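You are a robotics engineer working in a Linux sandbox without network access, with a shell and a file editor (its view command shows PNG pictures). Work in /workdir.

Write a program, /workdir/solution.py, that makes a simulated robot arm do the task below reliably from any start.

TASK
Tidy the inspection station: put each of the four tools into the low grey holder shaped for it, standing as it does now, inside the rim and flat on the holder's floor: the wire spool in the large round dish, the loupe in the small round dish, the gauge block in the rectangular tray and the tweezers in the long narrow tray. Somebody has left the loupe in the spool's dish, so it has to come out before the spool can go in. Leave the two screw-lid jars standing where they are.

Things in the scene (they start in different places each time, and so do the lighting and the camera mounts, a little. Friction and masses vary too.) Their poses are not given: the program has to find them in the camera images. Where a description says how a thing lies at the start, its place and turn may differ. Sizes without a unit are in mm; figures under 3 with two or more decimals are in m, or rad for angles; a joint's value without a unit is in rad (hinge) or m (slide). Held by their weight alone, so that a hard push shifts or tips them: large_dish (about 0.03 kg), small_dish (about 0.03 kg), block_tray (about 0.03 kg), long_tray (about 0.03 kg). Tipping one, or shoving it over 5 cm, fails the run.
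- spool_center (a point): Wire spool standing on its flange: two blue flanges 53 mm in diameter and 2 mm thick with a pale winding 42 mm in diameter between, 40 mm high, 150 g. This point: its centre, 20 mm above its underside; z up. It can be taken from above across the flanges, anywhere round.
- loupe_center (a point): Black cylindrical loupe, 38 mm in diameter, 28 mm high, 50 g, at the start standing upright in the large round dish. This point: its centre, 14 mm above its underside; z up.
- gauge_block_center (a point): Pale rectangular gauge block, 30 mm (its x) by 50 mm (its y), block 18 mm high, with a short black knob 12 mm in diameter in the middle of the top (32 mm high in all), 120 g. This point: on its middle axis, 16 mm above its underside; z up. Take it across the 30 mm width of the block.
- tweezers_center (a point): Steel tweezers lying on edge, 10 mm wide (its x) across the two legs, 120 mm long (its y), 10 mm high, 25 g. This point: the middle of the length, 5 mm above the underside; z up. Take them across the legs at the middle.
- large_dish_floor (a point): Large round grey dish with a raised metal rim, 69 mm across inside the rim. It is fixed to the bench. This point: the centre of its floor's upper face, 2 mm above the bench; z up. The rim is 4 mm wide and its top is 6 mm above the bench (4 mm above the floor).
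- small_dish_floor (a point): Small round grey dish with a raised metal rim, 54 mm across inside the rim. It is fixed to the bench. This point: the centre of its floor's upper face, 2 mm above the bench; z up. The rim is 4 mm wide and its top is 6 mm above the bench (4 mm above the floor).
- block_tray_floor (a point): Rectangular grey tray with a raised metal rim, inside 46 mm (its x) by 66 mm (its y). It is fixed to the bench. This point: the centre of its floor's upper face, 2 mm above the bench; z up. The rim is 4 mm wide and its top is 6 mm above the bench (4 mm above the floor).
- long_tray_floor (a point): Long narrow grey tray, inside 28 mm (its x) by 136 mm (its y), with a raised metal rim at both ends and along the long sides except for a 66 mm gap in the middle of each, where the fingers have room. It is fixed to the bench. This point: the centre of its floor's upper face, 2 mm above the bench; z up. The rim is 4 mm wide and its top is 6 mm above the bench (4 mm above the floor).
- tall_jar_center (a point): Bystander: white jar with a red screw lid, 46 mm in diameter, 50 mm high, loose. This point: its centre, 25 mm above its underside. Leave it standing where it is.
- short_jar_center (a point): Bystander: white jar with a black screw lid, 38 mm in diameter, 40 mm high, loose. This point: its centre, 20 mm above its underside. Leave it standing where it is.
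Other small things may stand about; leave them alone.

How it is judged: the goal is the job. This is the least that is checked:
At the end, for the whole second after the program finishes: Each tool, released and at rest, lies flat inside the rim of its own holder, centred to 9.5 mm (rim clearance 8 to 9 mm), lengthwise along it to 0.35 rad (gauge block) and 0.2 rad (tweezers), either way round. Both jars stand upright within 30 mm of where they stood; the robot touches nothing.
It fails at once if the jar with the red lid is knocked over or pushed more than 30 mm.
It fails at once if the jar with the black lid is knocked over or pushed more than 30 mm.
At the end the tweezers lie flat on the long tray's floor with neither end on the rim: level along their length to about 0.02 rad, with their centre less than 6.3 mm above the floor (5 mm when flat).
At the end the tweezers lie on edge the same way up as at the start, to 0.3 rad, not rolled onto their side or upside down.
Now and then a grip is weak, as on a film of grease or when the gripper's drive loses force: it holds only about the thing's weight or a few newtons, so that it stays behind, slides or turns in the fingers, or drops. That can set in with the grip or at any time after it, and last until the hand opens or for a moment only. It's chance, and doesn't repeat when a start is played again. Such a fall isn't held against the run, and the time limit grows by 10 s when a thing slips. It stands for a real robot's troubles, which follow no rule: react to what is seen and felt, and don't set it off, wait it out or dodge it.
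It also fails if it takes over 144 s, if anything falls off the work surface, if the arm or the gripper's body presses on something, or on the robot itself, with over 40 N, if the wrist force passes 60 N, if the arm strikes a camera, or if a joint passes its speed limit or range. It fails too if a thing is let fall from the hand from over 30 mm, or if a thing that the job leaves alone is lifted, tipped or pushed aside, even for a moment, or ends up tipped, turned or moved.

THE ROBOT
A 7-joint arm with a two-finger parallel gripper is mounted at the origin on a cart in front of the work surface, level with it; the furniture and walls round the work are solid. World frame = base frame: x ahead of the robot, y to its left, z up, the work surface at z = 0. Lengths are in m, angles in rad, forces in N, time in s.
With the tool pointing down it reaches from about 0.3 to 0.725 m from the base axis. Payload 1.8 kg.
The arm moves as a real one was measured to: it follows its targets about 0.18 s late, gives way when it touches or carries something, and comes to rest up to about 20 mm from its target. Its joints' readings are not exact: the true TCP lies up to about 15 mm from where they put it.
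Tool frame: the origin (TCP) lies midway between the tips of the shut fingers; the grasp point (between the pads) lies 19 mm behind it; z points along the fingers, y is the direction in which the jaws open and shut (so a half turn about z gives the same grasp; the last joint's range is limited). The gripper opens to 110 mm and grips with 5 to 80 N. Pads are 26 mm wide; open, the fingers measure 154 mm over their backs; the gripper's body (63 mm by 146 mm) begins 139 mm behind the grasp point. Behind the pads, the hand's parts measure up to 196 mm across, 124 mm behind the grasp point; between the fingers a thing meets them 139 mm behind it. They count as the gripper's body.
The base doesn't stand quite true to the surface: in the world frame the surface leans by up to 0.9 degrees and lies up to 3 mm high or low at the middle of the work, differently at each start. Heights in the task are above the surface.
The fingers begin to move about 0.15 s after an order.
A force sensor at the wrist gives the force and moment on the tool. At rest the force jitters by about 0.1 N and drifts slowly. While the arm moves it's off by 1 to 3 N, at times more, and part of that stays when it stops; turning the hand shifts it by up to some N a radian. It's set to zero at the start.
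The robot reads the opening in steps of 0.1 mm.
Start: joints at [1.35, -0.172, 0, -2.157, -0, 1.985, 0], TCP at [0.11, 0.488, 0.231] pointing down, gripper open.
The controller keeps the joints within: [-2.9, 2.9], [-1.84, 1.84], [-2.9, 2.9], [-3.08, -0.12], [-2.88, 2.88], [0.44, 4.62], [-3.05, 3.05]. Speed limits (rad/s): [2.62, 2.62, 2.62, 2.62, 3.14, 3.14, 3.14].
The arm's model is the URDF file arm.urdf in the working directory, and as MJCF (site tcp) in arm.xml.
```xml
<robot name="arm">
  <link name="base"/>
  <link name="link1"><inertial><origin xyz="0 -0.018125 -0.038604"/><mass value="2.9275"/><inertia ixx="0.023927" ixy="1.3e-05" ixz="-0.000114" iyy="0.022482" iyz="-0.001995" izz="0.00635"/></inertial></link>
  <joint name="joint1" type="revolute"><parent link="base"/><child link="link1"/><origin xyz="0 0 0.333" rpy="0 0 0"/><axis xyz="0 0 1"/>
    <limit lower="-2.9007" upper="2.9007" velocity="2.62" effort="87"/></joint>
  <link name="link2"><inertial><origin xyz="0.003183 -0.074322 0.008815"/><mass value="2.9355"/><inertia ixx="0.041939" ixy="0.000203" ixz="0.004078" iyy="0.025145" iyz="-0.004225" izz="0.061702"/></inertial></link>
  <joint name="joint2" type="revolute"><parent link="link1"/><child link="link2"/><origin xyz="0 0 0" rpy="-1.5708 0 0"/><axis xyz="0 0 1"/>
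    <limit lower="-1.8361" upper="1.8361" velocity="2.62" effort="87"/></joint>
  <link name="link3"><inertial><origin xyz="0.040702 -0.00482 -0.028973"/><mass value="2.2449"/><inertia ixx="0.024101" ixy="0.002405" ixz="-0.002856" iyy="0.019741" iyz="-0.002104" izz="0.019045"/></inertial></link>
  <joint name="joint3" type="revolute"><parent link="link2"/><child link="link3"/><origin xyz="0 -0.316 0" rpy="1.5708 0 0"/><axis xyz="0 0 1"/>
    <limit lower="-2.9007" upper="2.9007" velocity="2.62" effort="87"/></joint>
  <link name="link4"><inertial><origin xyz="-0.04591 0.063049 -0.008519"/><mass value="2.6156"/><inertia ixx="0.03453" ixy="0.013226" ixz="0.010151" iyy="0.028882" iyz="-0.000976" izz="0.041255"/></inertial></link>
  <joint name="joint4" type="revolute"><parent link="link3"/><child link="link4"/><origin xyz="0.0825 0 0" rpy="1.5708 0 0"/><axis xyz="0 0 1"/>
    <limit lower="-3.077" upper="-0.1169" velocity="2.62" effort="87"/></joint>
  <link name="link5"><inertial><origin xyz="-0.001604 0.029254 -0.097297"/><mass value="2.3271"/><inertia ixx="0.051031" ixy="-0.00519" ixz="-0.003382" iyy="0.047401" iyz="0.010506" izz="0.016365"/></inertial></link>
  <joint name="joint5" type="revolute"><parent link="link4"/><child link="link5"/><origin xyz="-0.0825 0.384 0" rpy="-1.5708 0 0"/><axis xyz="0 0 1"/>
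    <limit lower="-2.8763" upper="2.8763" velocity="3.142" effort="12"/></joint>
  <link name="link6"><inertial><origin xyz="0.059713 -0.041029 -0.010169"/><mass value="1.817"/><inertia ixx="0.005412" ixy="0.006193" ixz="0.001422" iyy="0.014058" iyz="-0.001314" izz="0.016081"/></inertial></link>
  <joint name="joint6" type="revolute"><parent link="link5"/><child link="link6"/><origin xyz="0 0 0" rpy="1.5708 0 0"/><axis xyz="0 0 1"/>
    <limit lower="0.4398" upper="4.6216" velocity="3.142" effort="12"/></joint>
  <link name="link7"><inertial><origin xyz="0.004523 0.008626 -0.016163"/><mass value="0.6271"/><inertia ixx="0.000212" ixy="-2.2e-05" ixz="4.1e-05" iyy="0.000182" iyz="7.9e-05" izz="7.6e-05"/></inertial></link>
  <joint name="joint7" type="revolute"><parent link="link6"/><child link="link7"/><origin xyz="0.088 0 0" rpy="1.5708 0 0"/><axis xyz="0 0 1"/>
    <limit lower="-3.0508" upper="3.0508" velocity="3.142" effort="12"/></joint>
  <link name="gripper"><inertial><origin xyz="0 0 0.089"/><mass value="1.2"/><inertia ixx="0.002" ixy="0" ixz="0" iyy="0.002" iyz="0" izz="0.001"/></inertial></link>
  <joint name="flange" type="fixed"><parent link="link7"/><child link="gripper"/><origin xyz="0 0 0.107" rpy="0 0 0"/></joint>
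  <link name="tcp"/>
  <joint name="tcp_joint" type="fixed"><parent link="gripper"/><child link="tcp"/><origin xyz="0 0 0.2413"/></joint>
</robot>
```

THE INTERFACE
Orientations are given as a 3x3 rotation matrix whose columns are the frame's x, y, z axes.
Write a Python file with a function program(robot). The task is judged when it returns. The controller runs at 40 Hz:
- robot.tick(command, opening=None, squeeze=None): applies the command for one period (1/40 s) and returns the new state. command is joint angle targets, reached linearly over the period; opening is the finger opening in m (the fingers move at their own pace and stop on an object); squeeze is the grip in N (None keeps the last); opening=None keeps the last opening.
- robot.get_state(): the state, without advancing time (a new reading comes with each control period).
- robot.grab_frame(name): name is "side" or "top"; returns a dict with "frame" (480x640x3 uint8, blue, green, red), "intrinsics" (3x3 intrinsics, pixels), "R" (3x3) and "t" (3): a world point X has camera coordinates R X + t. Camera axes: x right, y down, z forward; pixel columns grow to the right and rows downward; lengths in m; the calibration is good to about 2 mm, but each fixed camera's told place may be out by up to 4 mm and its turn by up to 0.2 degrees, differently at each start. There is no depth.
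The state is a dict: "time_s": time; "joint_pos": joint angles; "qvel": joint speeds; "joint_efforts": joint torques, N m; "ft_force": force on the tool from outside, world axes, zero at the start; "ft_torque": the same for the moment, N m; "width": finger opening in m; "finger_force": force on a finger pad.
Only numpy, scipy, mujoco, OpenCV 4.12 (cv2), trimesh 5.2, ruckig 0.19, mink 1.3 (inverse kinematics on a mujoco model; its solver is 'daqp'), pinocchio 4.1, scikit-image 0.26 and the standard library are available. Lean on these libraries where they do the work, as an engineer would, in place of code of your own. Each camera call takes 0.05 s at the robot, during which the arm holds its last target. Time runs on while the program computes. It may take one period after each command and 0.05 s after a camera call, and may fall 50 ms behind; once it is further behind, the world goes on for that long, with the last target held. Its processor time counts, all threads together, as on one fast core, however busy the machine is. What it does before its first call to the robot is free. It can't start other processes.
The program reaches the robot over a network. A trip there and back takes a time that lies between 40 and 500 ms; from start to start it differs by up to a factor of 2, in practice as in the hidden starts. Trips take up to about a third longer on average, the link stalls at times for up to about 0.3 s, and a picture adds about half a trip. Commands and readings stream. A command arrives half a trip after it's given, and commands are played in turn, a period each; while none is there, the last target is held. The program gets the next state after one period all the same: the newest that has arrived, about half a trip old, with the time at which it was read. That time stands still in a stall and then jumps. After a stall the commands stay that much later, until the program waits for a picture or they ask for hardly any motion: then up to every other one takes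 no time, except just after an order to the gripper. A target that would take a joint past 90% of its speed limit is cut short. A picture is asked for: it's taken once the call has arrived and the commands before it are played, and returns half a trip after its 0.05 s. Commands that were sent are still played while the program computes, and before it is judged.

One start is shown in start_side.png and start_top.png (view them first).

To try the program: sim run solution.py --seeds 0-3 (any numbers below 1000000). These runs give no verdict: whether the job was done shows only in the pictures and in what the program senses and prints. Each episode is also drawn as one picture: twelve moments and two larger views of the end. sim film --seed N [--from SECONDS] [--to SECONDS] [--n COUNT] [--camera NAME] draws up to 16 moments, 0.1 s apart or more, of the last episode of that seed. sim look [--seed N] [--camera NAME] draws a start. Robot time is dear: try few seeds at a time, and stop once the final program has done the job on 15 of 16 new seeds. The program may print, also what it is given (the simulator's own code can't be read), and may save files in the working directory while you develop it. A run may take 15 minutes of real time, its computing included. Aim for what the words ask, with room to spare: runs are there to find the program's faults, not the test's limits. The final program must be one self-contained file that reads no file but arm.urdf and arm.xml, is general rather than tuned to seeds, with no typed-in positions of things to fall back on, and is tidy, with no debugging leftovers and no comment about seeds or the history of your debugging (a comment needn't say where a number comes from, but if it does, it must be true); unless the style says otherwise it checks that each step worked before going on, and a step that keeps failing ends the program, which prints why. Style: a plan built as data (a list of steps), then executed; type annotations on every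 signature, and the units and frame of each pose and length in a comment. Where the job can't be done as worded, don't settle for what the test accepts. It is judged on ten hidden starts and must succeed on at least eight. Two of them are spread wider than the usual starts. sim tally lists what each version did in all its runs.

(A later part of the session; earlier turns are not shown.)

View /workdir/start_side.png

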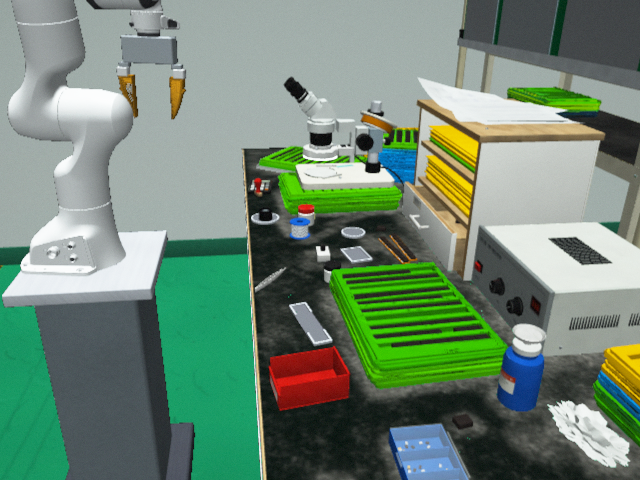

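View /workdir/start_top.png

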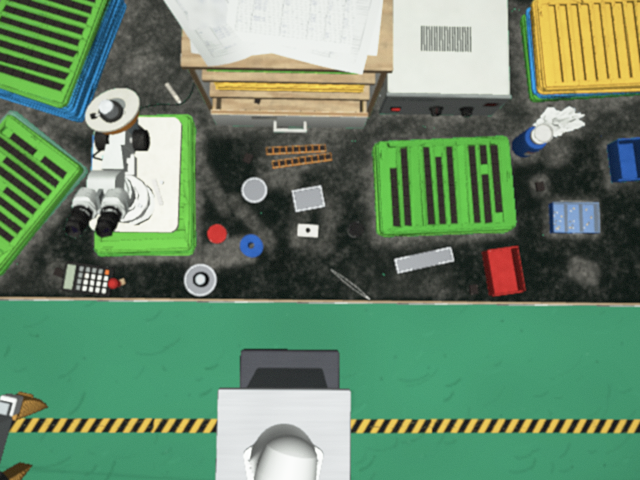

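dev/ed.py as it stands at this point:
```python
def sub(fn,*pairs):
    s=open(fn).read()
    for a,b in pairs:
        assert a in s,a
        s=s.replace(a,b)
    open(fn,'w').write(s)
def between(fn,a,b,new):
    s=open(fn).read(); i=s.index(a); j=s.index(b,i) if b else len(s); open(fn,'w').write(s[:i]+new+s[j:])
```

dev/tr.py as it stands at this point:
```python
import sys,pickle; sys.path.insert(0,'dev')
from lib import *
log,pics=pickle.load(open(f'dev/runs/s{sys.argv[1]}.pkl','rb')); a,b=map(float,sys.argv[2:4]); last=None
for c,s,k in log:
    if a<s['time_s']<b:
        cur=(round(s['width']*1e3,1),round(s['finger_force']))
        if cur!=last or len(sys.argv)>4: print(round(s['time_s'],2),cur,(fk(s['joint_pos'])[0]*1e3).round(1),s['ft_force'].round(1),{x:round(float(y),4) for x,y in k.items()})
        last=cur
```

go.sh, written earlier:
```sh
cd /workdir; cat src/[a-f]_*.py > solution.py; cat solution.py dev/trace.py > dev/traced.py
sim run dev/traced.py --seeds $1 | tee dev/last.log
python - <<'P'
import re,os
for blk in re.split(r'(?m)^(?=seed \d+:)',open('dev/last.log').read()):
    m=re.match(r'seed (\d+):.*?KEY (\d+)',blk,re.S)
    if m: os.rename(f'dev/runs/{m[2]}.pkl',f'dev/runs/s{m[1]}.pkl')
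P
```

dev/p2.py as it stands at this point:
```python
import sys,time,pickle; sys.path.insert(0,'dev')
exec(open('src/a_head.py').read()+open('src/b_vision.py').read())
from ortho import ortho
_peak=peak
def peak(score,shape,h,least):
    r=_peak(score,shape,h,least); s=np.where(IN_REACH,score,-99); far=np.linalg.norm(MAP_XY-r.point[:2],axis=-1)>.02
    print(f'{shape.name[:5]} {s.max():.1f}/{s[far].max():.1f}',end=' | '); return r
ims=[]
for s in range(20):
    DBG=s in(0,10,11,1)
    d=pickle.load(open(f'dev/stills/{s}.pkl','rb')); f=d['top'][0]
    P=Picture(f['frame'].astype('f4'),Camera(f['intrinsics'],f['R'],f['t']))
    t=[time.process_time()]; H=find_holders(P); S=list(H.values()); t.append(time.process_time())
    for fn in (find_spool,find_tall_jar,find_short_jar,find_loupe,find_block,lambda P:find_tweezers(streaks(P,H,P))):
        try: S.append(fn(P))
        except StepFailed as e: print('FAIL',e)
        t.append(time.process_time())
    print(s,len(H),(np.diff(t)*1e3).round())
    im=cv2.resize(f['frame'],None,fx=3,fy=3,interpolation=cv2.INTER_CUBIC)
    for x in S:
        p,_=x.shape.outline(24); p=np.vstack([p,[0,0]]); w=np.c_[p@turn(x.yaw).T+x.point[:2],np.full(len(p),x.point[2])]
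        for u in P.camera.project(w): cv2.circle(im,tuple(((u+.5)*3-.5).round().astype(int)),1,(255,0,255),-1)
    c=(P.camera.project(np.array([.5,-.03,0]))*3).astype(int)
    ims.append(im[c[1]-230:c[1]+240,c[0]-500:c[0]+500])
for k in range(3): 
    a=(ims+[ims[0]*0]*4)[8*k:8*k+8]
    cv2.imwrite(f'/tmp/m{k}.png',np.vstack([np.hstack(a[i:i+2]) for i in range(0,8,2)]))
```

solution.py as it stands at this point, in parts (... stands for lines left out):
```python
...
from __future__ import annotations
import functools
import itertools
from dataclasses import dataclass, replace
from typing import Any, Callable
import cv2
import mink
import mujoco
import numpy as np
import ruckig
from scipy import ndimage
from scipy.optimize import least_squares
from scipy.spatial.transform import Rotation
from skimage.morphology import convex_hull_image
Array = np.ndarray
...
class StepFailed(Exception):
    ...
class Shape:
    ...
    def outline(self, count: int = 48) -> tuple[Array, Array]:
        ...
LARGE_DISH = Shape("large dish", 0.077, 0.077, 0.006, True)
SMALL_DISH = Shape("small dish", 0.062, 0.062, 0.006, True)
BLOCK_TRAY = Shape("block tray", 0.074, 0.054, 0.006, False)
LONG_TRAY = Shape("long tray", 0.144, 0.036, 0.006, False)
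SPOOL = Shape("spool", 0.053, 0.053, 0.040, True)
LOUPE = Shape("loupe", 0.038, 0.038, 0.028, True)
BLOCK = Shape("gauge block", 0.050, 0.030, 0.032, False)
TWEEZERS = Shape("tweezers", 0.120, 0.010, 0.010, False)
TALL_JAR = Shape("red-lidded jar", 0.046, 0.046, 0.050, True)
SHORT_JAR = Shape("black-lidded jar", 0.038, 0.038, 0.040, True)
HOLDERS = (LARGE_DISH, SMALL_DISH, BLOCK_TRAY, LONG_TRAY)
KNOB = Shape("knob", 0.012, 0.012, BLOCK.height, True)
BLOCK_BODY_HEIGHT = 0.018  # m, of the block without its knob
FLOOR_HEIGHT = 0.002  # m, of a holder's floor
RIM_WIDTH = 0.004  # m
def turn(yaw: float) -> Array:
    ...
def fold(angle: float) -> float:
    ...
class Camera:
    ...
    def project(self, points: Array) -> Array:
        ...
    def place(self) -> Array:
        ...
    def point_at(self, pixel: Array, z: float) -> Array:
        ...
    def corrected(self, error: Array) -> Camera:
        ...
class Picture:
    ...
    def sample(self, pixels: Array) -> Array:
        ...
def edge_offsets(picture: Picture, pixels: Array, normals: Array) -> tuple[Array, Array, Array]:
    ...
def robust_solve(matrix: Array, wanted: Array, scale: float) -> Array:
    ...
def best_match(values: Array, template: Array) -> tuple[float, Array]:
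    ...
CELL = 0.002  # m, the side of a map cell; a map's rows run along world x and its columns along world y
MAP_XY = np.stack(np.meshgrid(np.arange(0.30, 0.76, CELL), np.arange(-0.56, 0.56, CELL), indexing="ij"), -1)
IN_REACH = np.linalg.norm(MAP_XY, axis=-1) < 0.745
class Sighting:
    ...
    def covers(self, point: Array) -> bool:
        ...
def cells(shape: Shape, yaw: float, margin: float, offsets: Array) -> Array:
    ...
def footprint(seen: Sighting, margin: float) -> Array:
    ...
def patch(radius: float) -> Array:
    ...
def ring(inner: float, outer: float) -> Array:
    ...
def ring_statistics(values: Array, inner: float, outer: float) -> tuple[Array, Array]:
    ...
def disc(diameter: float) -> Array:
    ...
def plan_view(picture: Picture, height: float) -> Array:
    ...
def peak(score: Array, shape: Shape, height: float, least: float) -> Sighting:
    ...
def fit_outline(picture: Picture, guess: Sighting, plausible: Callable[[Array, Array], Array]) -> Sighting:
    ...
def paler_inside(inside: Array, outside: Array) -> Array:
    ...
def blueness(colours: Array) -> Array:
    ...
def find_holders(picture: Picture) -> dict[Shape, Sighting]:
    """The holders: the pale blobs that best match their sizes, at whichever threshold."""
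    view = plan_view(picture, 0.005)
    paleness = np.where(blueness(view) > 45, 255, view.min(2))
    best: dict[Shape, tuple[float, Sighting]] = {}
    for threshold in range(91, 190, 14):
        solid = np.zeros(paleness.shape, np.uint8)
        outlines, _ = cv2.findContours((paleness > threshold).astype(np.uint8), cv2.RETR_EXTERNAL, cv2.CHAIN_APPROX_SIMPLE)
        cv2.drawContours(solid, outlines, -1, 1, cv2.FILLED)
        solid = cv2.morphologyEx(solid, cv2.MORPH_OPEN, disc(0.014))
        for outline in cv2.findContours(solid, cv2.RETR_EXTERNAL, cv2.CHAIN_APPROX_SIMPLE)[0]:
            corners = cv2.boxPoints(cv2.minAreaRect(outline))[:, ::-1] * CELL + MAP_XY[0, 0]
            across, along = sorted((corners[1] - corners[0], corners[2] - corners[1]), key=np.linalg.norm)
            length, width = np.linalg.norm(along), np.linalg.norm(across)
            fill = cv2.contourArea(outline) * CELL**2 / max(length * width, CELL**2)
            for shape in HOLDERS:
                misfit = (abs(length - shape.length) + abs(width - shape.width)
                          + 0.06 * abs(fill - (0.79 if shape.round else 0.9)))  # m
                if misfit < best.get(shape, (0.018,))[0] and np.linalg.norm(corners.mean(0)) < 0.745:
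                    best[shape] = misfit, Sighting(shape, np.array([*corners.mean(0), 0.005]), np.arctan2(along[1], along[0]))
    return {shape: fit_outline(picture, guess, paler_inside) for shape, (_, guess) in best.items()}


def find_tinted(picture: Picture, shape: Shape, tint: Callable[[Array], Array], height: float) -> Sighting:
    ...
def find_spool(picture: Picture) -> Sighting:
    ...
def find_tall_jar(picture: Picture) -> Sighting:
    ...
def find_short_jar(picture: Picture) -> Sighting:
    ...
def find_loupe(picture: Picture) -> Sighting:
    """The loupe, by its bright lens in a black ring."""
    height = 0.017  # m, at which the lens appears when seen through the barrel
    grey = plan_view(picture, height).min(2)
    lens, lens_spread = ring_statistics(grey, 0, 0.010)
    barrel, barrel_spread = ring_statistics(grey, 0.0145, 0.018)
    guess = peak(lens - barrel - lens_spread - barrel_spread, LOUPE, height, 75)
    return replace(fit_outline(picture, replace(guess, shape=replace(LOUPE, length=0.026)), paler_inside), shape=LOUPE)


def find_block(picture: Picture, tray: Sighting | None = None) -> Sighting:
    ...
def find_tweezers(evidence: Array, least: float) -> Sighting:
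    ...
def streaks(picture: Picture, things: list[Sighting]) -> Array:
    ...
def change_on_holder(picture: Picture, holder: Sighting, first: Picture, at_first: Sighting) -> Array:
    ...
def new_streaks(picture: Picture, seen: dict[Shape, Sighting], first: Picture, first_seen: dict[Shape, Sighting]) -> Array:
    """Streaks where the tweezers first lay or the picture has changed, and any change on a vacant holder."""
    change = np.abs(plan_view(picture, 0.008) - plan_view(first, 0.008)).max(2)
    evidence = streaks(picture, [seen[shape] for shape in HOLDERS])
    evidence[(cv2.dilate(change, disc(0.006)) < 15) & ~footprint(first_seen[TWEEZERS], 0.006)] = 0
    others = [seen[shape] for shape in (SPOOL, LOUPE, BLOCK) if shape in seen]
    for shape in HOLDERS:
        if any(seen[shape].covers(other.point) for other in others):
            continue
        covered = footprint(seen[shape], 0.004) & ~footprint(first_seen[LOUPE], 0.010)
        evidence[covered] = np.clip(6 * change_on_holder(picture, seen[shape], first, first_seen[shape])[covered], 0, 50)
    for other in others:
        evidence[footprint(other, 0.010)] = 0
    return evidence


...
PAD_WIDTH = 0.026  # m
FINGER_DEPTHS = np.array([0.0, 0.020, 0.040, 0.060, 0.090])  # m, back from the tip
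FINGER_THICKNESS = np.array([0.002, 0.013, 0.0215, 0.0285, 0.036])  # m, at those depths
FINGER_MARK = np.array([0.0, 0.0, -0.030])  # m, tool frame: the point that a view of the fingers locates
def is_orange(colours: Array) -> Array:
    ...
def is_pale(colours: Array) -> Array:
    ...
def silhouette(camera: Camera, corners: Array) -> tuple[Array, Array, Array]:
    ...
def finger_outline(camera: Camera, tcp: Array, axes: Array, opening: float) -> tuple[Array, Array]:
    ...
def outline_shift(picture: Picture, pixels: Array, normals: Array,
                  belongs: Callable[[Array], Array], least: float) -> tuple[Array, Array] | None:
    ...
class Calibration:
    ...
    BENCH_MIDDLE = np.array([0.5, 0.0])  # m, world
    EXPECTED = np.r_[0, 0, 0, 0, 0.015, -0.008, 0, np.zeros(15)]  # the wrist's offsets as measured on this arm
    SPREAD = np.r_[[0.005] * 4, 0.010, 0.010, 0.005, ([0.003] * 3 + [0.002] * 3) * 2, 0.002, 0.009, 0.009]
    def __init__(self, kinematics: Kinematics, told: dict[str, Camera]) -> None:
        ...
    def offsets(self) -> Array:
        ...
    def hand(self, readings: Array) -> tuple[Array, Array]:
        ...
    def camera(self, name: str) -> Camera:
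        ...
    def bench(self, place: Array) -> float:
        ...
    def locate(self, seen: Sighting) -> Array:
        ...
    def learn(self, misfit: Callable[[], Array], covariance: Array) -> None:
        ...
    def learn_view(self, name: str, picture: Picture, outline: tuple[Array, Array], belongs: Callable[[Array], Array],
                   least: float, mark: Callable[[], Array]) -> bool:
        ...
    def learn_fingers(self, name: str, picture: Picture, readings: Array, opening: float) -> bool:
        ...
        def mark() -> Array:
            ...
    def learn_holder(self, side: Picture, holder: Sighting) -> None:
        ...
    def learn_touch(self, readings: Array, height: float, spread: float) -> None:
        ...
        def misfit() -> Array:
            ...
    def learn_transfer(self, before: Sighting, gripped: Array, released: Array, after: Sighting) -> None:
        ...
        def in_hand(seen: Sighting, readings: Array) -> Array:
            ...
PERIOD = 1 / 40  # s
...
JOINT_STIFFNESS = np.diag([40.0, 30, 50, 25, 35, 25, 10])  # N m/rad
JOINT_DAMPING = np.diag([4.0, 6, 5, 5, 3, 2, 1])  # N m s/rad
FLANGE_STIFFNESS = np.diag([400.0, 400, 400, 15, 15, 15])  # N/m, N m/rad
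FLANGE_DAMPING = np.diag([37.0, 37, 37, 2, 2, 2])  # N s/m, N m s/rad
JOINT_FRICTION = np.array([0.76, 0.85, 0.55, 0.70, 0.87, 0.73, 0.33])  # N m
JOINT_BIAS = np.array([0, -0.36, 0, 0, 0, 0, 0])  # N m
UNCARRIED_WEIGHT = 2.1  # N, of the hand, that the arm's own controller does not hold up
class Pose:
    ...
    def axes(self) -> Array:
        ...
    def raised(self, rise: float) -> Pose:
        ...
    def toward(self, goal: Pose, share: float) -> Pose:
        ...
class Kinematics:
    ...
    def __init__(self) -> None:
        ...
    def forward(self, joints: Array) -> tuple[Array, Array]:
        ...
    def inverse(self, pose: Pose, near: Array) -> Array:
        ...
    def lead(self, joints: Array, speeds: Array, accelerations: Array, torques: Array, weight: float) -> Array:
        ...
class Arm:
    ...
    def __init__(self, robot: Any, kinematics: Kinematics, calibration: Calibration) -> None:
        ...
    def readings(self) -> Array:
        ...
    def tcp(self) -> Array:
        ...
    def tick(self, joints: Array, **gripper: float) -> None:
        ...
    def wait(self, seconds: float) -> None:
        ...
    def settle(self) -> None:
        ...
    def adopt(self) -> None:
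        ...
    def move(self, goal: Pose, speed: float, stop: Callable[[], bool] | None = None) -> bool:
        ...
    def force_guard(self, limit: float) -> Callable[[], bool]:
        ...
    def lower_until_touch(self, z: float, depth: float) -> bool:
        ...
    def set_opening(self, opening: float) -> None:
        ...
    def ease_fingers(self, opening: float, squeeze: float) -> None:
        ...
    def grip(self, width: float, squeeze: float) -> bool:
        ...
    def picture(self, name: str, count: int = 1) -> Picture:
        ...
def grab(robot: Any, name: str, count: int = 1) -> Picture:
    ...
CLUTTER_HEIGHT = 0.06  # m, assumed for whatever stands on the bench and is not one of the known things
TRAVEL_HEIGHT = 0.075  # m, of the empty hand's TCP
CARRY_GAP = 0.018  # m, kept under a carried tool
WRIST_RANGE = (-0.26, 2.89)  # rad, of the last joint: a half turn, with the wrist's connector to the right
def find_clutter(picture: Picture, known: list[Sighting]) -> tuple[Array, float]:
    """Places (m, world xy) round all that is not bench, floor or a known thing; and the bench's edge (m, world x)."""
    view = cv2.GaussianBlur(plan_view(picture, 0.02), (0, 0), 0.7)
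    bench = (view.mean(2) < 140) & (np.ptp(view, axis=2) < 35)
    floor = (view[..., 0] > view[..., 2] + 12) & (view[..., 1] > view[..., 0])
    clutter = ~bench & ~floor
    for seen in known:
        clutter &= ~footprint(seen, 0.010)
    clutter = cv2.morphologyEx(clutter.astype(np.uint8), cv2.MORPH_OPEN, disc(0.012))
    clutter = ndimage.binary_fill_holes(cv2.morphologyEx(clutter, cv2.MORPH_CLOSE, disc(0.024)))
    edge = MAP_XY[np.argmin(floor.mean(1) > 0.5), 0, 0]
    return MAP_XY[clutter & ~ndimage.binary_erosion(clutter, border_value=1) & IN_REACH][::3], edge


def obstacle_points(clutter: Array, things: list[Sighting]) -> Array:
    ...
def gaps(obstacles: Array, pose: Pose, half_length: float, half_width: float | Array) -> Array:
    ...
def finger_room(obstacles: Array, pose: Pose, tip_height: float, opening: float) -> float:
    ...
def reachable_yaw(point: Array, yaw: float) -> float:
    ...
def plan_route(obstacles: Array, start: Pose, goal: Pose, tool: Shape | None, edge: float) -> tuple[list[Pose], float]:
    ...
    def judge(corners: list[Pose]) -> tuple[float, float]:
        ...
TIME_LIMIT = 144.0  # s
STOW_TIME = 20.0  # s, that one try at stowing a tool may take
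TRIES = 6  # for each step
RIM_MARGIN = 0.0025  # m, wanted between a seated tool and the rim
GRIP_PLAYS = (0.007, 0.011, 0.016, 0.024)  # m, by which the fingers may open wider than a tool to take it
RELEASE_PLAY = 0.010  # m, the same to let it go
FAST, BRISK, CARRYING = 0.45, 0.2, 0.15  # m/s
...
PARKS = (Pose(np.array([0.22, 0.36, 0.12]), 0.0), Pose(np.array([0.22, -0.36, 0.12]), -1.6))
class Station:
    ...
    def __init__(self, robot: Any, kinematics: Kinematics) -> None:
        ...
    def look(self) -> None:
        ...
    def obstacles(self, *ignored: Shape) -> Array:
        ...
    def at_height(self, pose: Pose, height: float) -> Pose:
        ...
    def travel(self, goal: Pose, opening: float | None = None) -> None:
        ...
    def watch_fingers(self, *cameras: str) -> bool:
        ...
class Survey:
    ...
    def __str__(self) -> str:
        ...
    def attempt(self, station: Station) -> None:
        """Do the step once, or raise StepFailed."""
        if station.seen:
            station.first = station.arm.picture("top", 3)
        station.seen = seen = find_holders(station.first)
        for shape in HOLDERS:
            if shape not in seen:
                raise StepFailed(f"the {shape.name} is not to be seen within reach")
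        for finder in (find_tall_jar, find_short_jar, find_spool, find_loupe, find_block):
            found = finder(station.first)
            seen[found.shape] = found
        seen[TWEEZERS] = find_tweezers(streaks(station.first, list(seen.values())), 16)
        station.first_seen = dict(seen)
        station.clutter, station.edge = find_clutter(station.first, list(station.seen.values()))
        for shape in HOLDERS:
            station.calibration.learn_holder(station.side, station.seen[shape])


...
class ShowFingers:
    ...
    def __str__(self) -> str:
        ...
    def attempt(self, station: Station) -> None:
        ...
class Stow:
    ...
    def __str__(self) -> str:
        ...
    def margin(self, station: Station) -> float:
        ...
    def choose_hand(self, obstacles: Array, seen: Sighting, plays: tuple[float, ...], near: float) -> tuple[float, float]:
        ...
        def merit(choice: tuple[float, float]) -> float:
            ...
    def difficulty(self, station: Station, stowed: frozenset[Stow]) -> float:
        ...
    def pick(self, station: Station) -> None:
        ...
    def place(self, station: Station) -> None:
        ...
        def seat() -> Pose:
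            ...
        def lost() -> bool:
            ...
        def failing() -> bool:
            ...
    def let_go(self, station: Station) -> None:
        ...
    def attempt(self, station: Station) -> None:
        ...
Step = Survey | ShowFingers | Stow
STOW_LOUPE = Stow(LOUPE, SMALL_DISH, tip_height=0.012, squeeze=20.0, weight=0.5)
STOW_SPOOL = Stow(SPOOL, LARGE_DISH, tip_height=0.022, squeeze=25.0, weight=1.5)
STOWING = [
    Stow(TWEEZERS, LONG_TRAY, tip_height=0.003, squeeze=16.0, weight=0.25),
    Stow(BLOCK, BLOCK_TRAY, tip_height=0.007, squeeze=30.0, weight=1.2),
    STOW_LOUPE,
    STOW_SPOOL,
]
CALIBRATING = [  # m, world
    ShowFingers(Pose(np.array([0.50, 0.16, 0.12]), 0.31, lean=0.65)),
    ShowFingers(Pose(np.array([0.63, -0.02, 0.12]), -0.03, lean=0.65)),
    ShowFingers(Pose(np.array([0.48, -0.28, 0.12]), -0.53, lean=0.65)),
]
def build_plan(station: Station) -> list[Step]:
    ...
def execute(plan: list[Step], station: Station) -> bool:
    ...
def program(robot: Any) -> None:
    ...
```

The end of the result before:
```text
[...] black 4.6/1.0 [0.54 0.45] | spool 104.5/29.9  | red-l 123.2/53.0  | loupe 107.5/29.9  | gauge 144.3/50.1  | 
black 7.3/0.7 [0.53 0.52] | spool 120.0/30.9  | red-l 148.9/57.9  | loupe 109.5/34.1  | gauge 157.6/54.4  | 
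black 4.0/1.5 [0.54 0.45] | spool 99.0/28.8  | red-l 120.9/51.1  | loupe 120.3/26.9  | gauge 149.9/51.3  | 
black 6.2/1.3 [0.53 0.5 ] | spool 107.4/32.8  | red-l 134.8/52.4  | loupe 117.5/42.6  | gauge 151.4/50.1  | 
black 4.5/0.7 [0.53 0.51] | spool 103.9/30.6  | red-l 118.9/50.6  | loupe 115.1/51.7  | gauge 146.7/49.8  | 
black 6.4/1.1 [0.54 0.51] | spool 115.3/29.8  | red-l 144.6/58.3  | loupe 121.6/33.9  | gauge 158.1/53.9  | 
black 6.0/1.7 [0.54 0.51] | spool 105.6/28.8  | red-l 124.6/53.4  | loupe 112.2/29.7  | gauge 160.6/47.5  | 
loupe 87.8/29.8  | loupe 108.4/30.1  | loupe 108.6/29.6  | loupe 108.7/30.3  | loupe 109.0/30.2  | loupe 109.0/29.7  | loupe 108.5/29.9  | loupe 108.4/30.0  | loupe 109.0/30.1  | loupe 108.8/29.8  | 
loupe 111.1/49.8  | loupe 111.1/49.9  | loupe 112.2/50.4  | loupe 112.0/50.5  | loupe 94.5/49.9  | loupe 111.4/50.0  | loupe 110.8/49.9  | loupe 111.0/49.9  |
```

```bash
cd /workdir; cat > dev/p5.py <<'E'
import sys,pickle; sys.path.insert(0,'.')
from solution import *
ims=[]
for k in (1,15):
    f=pickle.load(open(f'dev/stills/{k}.pkl','rb'))['top'][0]; P=Picture(f['frame'].astype('f4'),Camera(f['intrinsics'],f['R'],f['t']))
    s=find_holders(P)
    for f in (find_tall_jar, find_short_jar, find_spool, find_loupe, find_block): x=f(P); s[x.shape]=x
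    ev=streaks(P,list(s.values())); t=find_tweezers(ev,0); print(find_tweezers(ev*~footprint(t,.005),0).point); ims.append((ev*4).clip(0,255).astype('u1')[::-1,::-1])
cv2.imwrite('/tmp/a.png',cv2.resize(np.vstack(ims),None,fx=2,fy=2))
E
python dev/p5.py
```

View /tmp/a.png

```text
[0.43961086 0.52475754 0.008     ]
[0.41966716 0.52657767 0.008     ]
```

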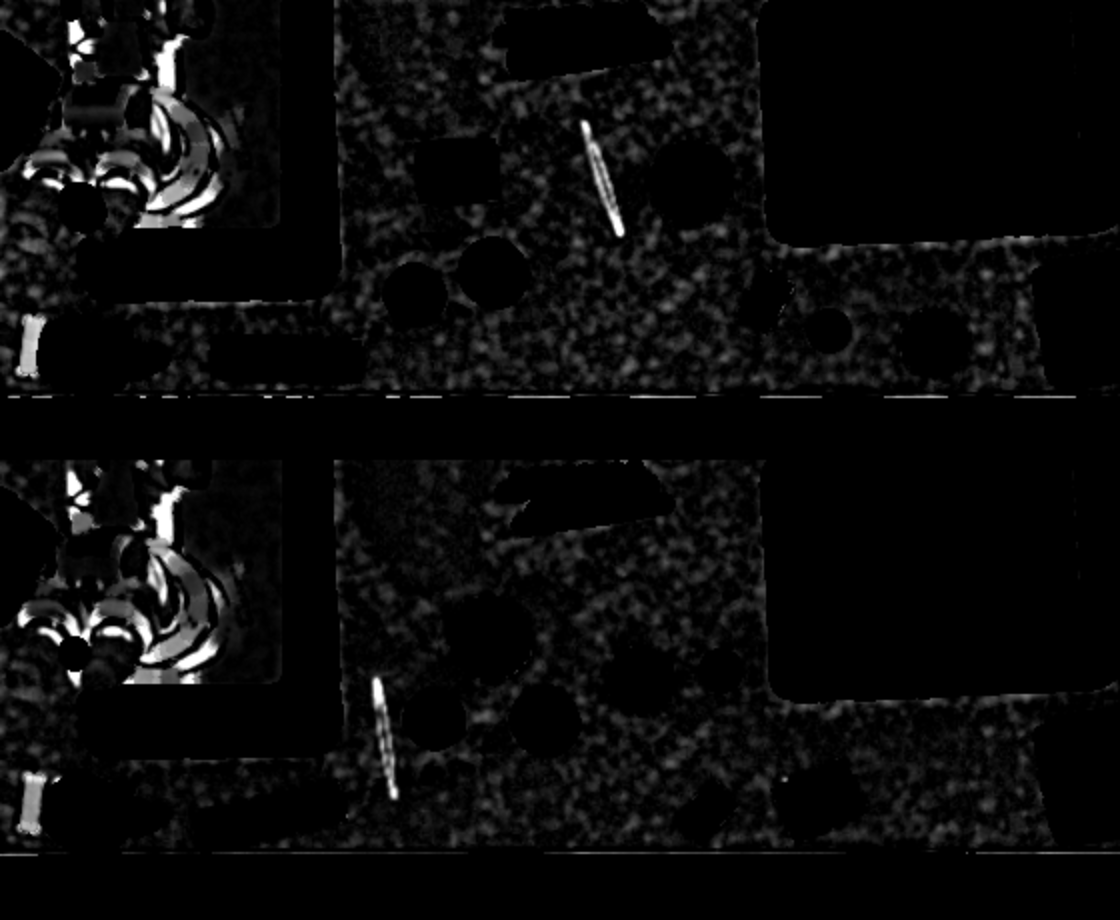

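```bash
cd /workdir; python - <<'E'
import sys; sys.path.insert(0,'dev')
from ed import *
sub('src/e_motion.py',('"""Places (m, world xy) round all that is not bench, floor or a known thing; and the bench\'s edge (m, world x)."""','"""The map cells that are not bench, floor or a known thing, and the bench\'s front edge (m, world x)."""'),
("    edge = MAP_XY[np.argmin(floor.mean(1) > 0.5), 0, 0]\n    return MAP_XY[clutter & ~ndimage.binary_erosion(clutter, border_value=1) & IN_REACH][::3], edge","    return clutter, MAP_XY[np.argmin(floor.mean(1) > 0.5), 0, 0]"))
between('src/f_job.py',"        seen[TWEEZERS] = find_tweezers(streaks","        for shape in HOLDERS:\n            station.calibration",'''        clutter, station.edge = find_clutter(station.first, list(seen.values()))
        station.clutter = MAP_XY[clutter & ~ndimage.binary_erosion(clutter, border_value=1) & IN_REACH][::3]
        seen[TWEEZERS] = find_tweezers(streaks(station.first, list(seen.values())) * ~clutter, 16)
        station.first_seen = dict(seen)
''')
sub('src/b_vision.py',("height, 75)","height, 68)"))
sub('dev/p5.py',("(1,15)","range(20)"),("ev=streaks(P,list(s.values()));","ev=streaks(P,list(s.values()))*~find_clutter(P,list(s.values()))[0];"),("from solution import *","exec(open('solution.py').read().replace('    if score < least','    print(round(score,1),end=\" \")\\n    if score < least'))"))
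E
cat src/[a-f]_*.py > solution.py; python dev/p5.py; cat > dev/short.sh <<'E'
grep -E "^seed [0-9]+:|peaks|could not|Giving|Done|Error|unseen .* is_orange|cal \[|route . 0.0[456]" /workdir/dev/last.log | sed 's/(forces smoothed.*limit)//'
E
bash dev/go.sh 100-105 >/dev/null; bash dev/short.sh; python dev/v2.py $(seq 100 105) >/dev/null
```

View /tmp/a.png

```text
32.3 10.7 [0.42220345 0.53311628 0.008     ]
30.1 10.2 [ 0.51573726 -0.41800462  0.008     ]
29.6 10.8 [ 0.5211298  -0.42991619  0.008     ]
25.0 10.9 [ 0.51862463 -0.43131423  0.008     ]
30.0 11.1 [0.41704087 0.53217982 0.008     ]
32.6 10.5 [0.41846559 0.53158685 0.008     ]
29.7 10.7 [0.44077894 0.52571979 0.008     ]
29.2 10.2 [0.57662475 0.44644348 0.008     ]
30.1 9.9 [ 0.51822434 -0.43534625  0.008     ]
27.6 10.5 [0.42277773 0.52956159 0.008     ]
25.0 9.8 [0.42075169 0.5332617  0.008     ]
29.7 13.6 [0.57915868 0.45238101 0.008     ]
31.6 11.0 [0.41760582 0.52962751 0.008     ]
32.9 11.1 [0.44972987 0.52934451 0.008     ]
30.2 10.7 [0.41399804 0.53183022 0.008     ]
25.5 10.7 [0.44371934 0.52914103 0.008     ]
31.3 10.4 [0.41371752 0.5252521  0.008     ]
32.7 11.5 [0.4397532  0.52964592 0.008     ]
29.1 10.7 [0.42062524 0.53275737 0.008     ]
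31.3 10.9 [0.4174014  0.53480975 0.008     ]
seed 100: ran (72.05 s, 1.64 s of it while the program computed)
  peaks : {'wrist_N': 6.54, 'joint_speed': 0.52}
       route 2 0.052
       route 2 0.052
    Done. Clear of the rims: tweezers 6.8 mm, gauge block 4.9 mm, loupe 6.7 mm, spool 6.5 mm
    cal [ 1.3  2.3  2.2 -3.6 21.6 -7.  -0. ] [-0.7  6.   5.1] res rms 3.42 20.8
seed 101: ran (78.45 s, 1.77 s of it while the program computed)
  peaks : {'wrist_N': 6.62, 'joint_speed': 0.57}
       route 2 0.042
    32.1 s: could not put the loupe into the small dish: the grip failed on the way
       route 2 0.042
    Done. Clear of the rims: tweezers 4.9 mm, gauge block 7.2 mm, loupe 6.4 mm, spool 7.6 mm
    cal [ 1.3  0.1  3.1 -3.6 20.8 -8.1 -0. ] [-0.8  5.5 -4.4] res rms 2.83 13.8
seed 102: ran (68.7 s, 1.87 s of it while the program computed)
  peaks : {'wrist_N': 6.94, 'joint_speed': 0.56}
       route 2 0.042
    Done. Clear of the rims: tweezers 7.2 mm, gauge block 6.3 mm, loupe 6.0 mm, spool 7.8 mm
    cal [ 1.7  2.5  2.8 -2.  19.4 -6.4  0. ] [-0.6 -1.3  7.7] res rms 1.2 5.4
seed 103: ran (61.0 s, 1.58 s of it while the program computed)
  peaks : {'wrist_N': 7.23, 'joint_speed': 0.52}
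    Done. Clear of the rims: tweezers 7.3 mm, gauge block 6.9 mm, loupe 7.6 mm, spool 4.3 mm
    cal [  2.3   0.5   3.3  -2.3  20.  -10.2   0. ] [-1.1  7.9  2.2] res rms 0.76 2.7
seed 104: ran (66.03 s, 2.39 s of it while the program computed)
  peaks : {'wrist_N': 8.25, 'joint_speed': 0.49}
       route 2 0.042
    Done. Clear of the rims: tweezers 6.7 mm, gauge block 7.1 mm, loupe 7.2 mm, spool 7.2 mm
    cal [ 1.4  2.9  2.3 -3.5 20.8 -8.5 -0. ] [-0.5 -4.6  5.9] res rms 0.46 1.5
seed 105: ran (78.34 s, 1.82 s of it while the program computed)
  peaks : {'wrist_N': 8.25, 'joint_speed': 0.55}
    48.9 s: could not put the tweezers into the long tray: the grip is weak, 1.5 N
    Done. Clear of the rims: tweezers 7.4 mm, gauge block 6.4 mm, loupe 7.3 mm, spool 5.6 mm
    cal [ 0.4  2.2  2.2 -3.2 20.4 -9.2  0. ] [ 2.1  3.3 -7.3] res rms 0.74 2.3
```

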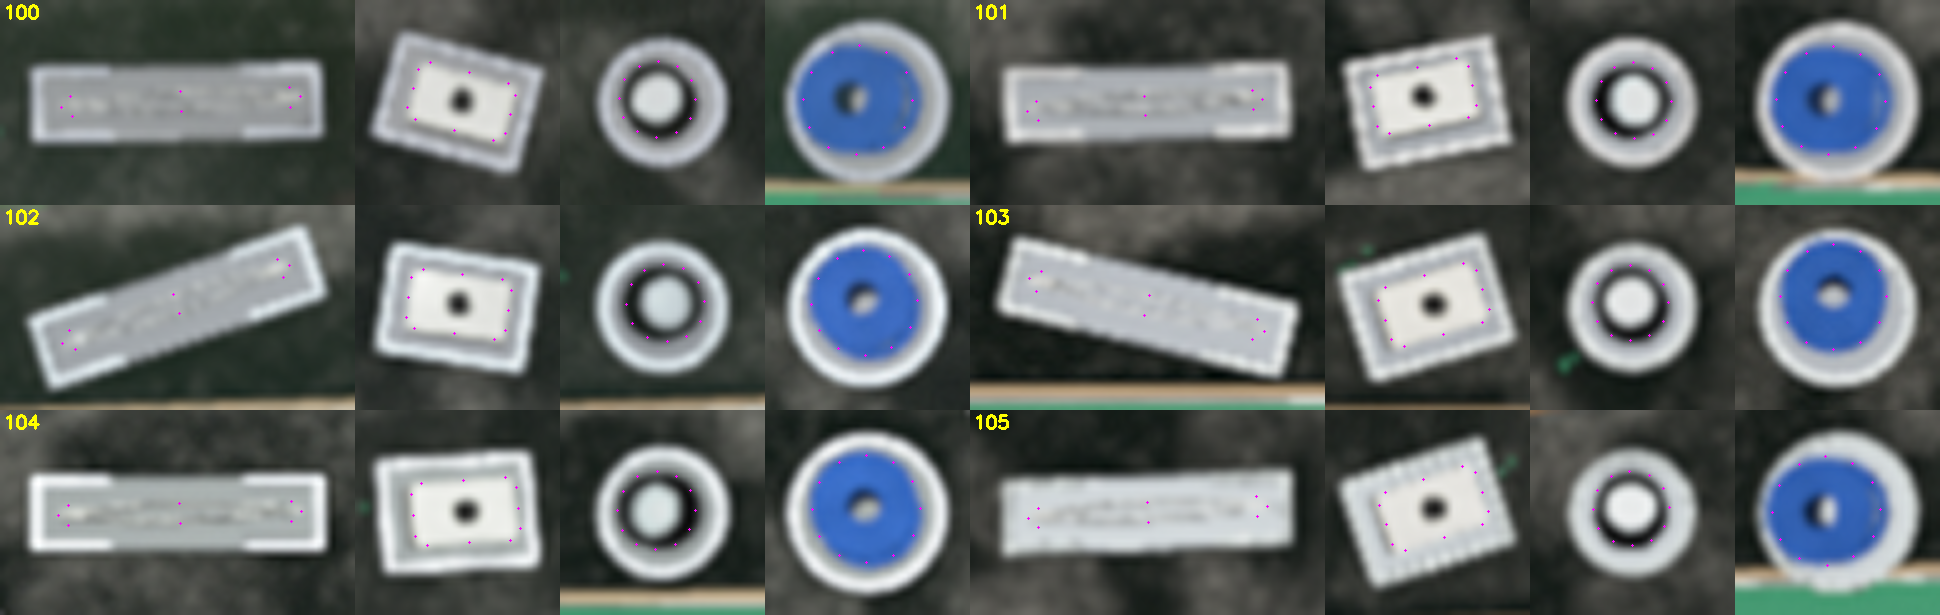

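```bash
cd /workdir; cat > dev/v5.py <<'E'
import sys,pickle; sys.path.insert(0,'.')
from solution import *
mk=lambda f:Picture(f['frame'].astype('f4'),Camera(f['intrinsics'],f['R'],f['t']))
av=lambda L:Picture(np.mean([p.image for p in L],0),L[0].camera); ims=[]
for k in sys.argv[1:]:
    log,pics=pickle.load(open(f'dev/runs/s{k}.pkl','rb')); T=[mk(f) for n,f,s in pics if n=='top']; a,b=av(T[:3]),av(T[-2:]); A,B=find_holders(a),find_holders(b)
    print(k,'jars',[round(1e3*float(np.linalg.norm(f(a).point-f(b).point)),1) for f in (find_tall_jar,find_short_jar)],'holders',[round(1e3*float(np.linalg.norm(A[h].point-B[h].point)),1) if h in B else None for h in HOLDERS])
    d=np.abs(plan_view(a,.02)-plan_view(b,.02)).max(2); ims.append((.35*plan_view(b,.02)+np.dstack([0*d,0*d,np.clip(d-8,0,99)*12])).clip(0,255).astype('u1')[::-1,::-1])
ims+=[ims[0]*0]*(-len(ims)%3); cv2.imwrite('/tmp/b.png',np.vstack([np.hstack(ims[i:i+3]) for i in range(0,len(ims),3)]))
E
python dev/v5.py $(seq 100 105)
cat > dev/v6.py <<'E'
import sys,pickle; sys.path.insert(0,'.')
import solution as S; from solution import *
class R:
    def __init__(s,p): s.d={n:[f for m,f,_ in p if m==n] for n in ('top','side')}
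    def grab_frame(s,n): return s.d[n].pop(0)
    def get_state(s): return dict(joint_pos=np.array([1.35,-.172,0,-2.157,0,1.985,0]),width=.11,time_s=0)
ims=[]; _o=S.outline_shift
def o(P,px,n,b,l):
    r=_o(P,px,n,b,l); c=px.mean(0).round(); im=cv2.resize(cv2.getRectSubPix(P.image,(71,51),tuple(map(float,c))),None,fx=5,fy=5,interpolation=cv2.INTER_CUBIC).clip(0,255).astype('u1')
    if r:
        for u in px+r[0]: cv2.circle(im,tuple(((u-c+[35.5,25.5])*5).astype(int)),1,(255,0,255),-1)
    print(r and r[0].round(1),end=' '); ims.append(im); return r
S.outline_shift=o
for k in sys.argv[1:]:
    st=Station(R(pickle.load(open(f'dev/runs/s{k}.pkl','rb'))[1]),Kinematics()); Survey().attempt(st); c=st.calibration; print(k,(c.matrix@((c.values-c.EXPECTED)/c.SPREAD)-c.wanted).round(1),(c.values[19:]*1e3).round(1))
cv2.imwrite('/tmp/a.png',np.vstack([np.hstack(ims[i:i+4]) for i in range(0,len(ims),4)]))
E
python dev/v6.py 3 100 101 102; grep -A8 "seed 101:" dev/last.log | tail -1; python dev/tr.py 101 24 30 | head -30
```

View /tmp/a.png

View /tmp/b.png

```text
100 jars [0.0, 0.0] holders [0.1, 0.6, 0.4, 0.0]
101 jars [0.0, 0.0] holders [3.4, 1.3, 1.5, 0.0]
102 jars [0.1, 2.0] holders [0.6, 1.4, 0.4, 0.0]
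103 jars [0.0, 0.0] holders [0.2, 0.4, 0.4, 0.0]
104 jars [0.0, 0.0] holders [0.9, 1.0, 0.4, 0.0]
105 jars [0.0, 0.0] holders [1.0, 0.5, 0.1, 0.0]
[0.9 0.9] [-0.2  0.2] [0.8 9. ] None 3 [  0.2  -0.    0.2  -0.   -1.1 -27.7] [-0.4  0.3  1.2]
None [-1.  -0.6] [0.2 0.1] [-1.9 -7.8] 100 [-0.3  0.3 -1.5 -0.2  0.9 18.5] [ 0.2 -2.4 -2.1]
[-0.8  2.1] [-0.1 -0.8] [-0.1 -0.5] [-4.2 -7.5] 101 [ 0.  -0.7  0.  -0.   0.1  0.5 11.1 13.4] [-0.4  6.9 -5.1]
[-1.7  2.8] [-0.   1.8] [0.2 0.1] [-0.  -0.1] 102 [ 0.3  0.1  0.1 -0.1 -0.3 -0.3  0.1  0. ] [-1.3 -0.4  5.5]
    27.4 pick loupe [0.4  0.26] [-0.4 -0.6 13.7] tilt [1.4 1.3] yaw -0.17 0.0 w 31.2 20.0
24.01 (62.0, 0) [299.5 319.7 103.1] [-0.4  0.2  0.8] {}
26.49 (61.8, 0) [406.  257.9  13.4] [ 1.3 -0.5  0.2] {'opening': 0.045, 'squeeze': 20.0}
26.52 (61.2, 0) [406.  257.9  13.4] [ 1.1 -0.6 -0. ] {'opening': 0.0438, 'squeeze': 20.0}
26.54 (60.4, 0) [406.  257.9  13.4] [ 1.3 -0.4  0.3] {'opening': 0.0426, 'squeeze': 20.0}
26.56 (59.7, 0) [406.  257.9  13.4] [ 1.3 -0.4  0.2] {'opening': 0.0414, 'squeeze': 20.0}
26.58 (58.7, 0) [406.  257.9  13.4] [ 1.1 -0.6 -0.1] {'opening': 0.0402, 'squeeze': 20.0}
26.61 (57.6, 0) [406.  257.9  13.4] [ 1.1 -0.5  0.1] {'opening': 0.0389, 'squeeze': 20.0}
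26.62 (56.8, 0) [406.  257.9  13.4] [ 1.2 -0.5  0.2] {'opening': 0.0377, 'squeeze': 20.0}
26.65 (55.6, 0) [406.  257.9  13.4] [ 1.1 -0.4 -0. ] {'opening': 0.0365, 'squeeze': 20.0}
26.68 (54.3, 0) [406.  257.9  13.4] [ 1.2 -0.5 -0.1] {'opening': 0.0353, 'squeeze': 20.0}
26.73 (51.9, 0) [406.  257.9  13.4] [ 1.3 -0.5  0.1] {'opening': 0.0341, 'squeeze': 20.0}
26.75 (50.7, 0) [406.  258.   13.4] [ 1.2 -0.5 -0.1] {'opening': 0.0329, 'squeeze': 20.0}
26.77 (49.5, 0) [406.  258.   13.4] [ 1.4 -0.4  0.3] {'opening': 0.0316, 'squeeze': 20.0}
26.8 (48.3, 0) [406.  257.9  13.4] [ 1.2 -0.5  0.1] {'opening': 0.0304, 'squeeze': 20.0}
26.82 (47.1, 0) [406.  257.9  13.4] [ 1.1 -0.5 -0. ] {'opening': 0.0292, 'squeeze': 20.0}
26.85 (45.9, 0) [406.  257.9  13.4] [ 1.3 -0.5  0.1] {'opening': 0.028, 'squeeze': 20.0}
26.87 (45.1, 0) [406.  257.9  13.4] [ 1.2 -0.5  0.2] {'opening': 0.0}
26.89 (43.9, 0) [406.  258.   13.4] [ 1.2 -0.5 -0. ] {}
26.92 (42.7, 0) [406.  257.9  13.4] [ 1.2 -0.5  0.2] {}
26.95 (41.0, 0) [406.  257.9  13.4] [ 1.3 -0.5  0.1] {}
26.98 (39.8, 0) [406.  257.9  13.4] [ 1.2 -0.6  0.2] {}
27.0 (38.6, 0) [406.  257.9  13.4] [ 1.3 -0.5  0.2] {}
27.02 (37.4, 0) [406.  257.9  13.4] [ 1.3 -0.6  0.1] {}
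27.05 (36.2, 0) [406.  257.9  13.4] [ 1.2 -0.5 -0.1] {}
27.07 (35.0, 1) [406.  257.9  13.4] [ 1.4 -0.5  0.1] {}
27.1 (33.8, 5) [406.  257.9  13.4] [ 1.4 -0.4  0.1] {}
27.12 (32.7, 20) [406.  257.9  13.4] [ 1.1 -0.5 -0.4] {}
27.28 (31.2, 20) [406.  257.9  13.4] [ 1.2 -0.6  1.2] {}
27.67 (31.1, 20) [406.  258.   13.5] [ 1.  -0.7  0.1] {}
27.73 (30.9, 20) [406.2 258.   14.7] [ 0.5 -1.2 -0.6] {}
```

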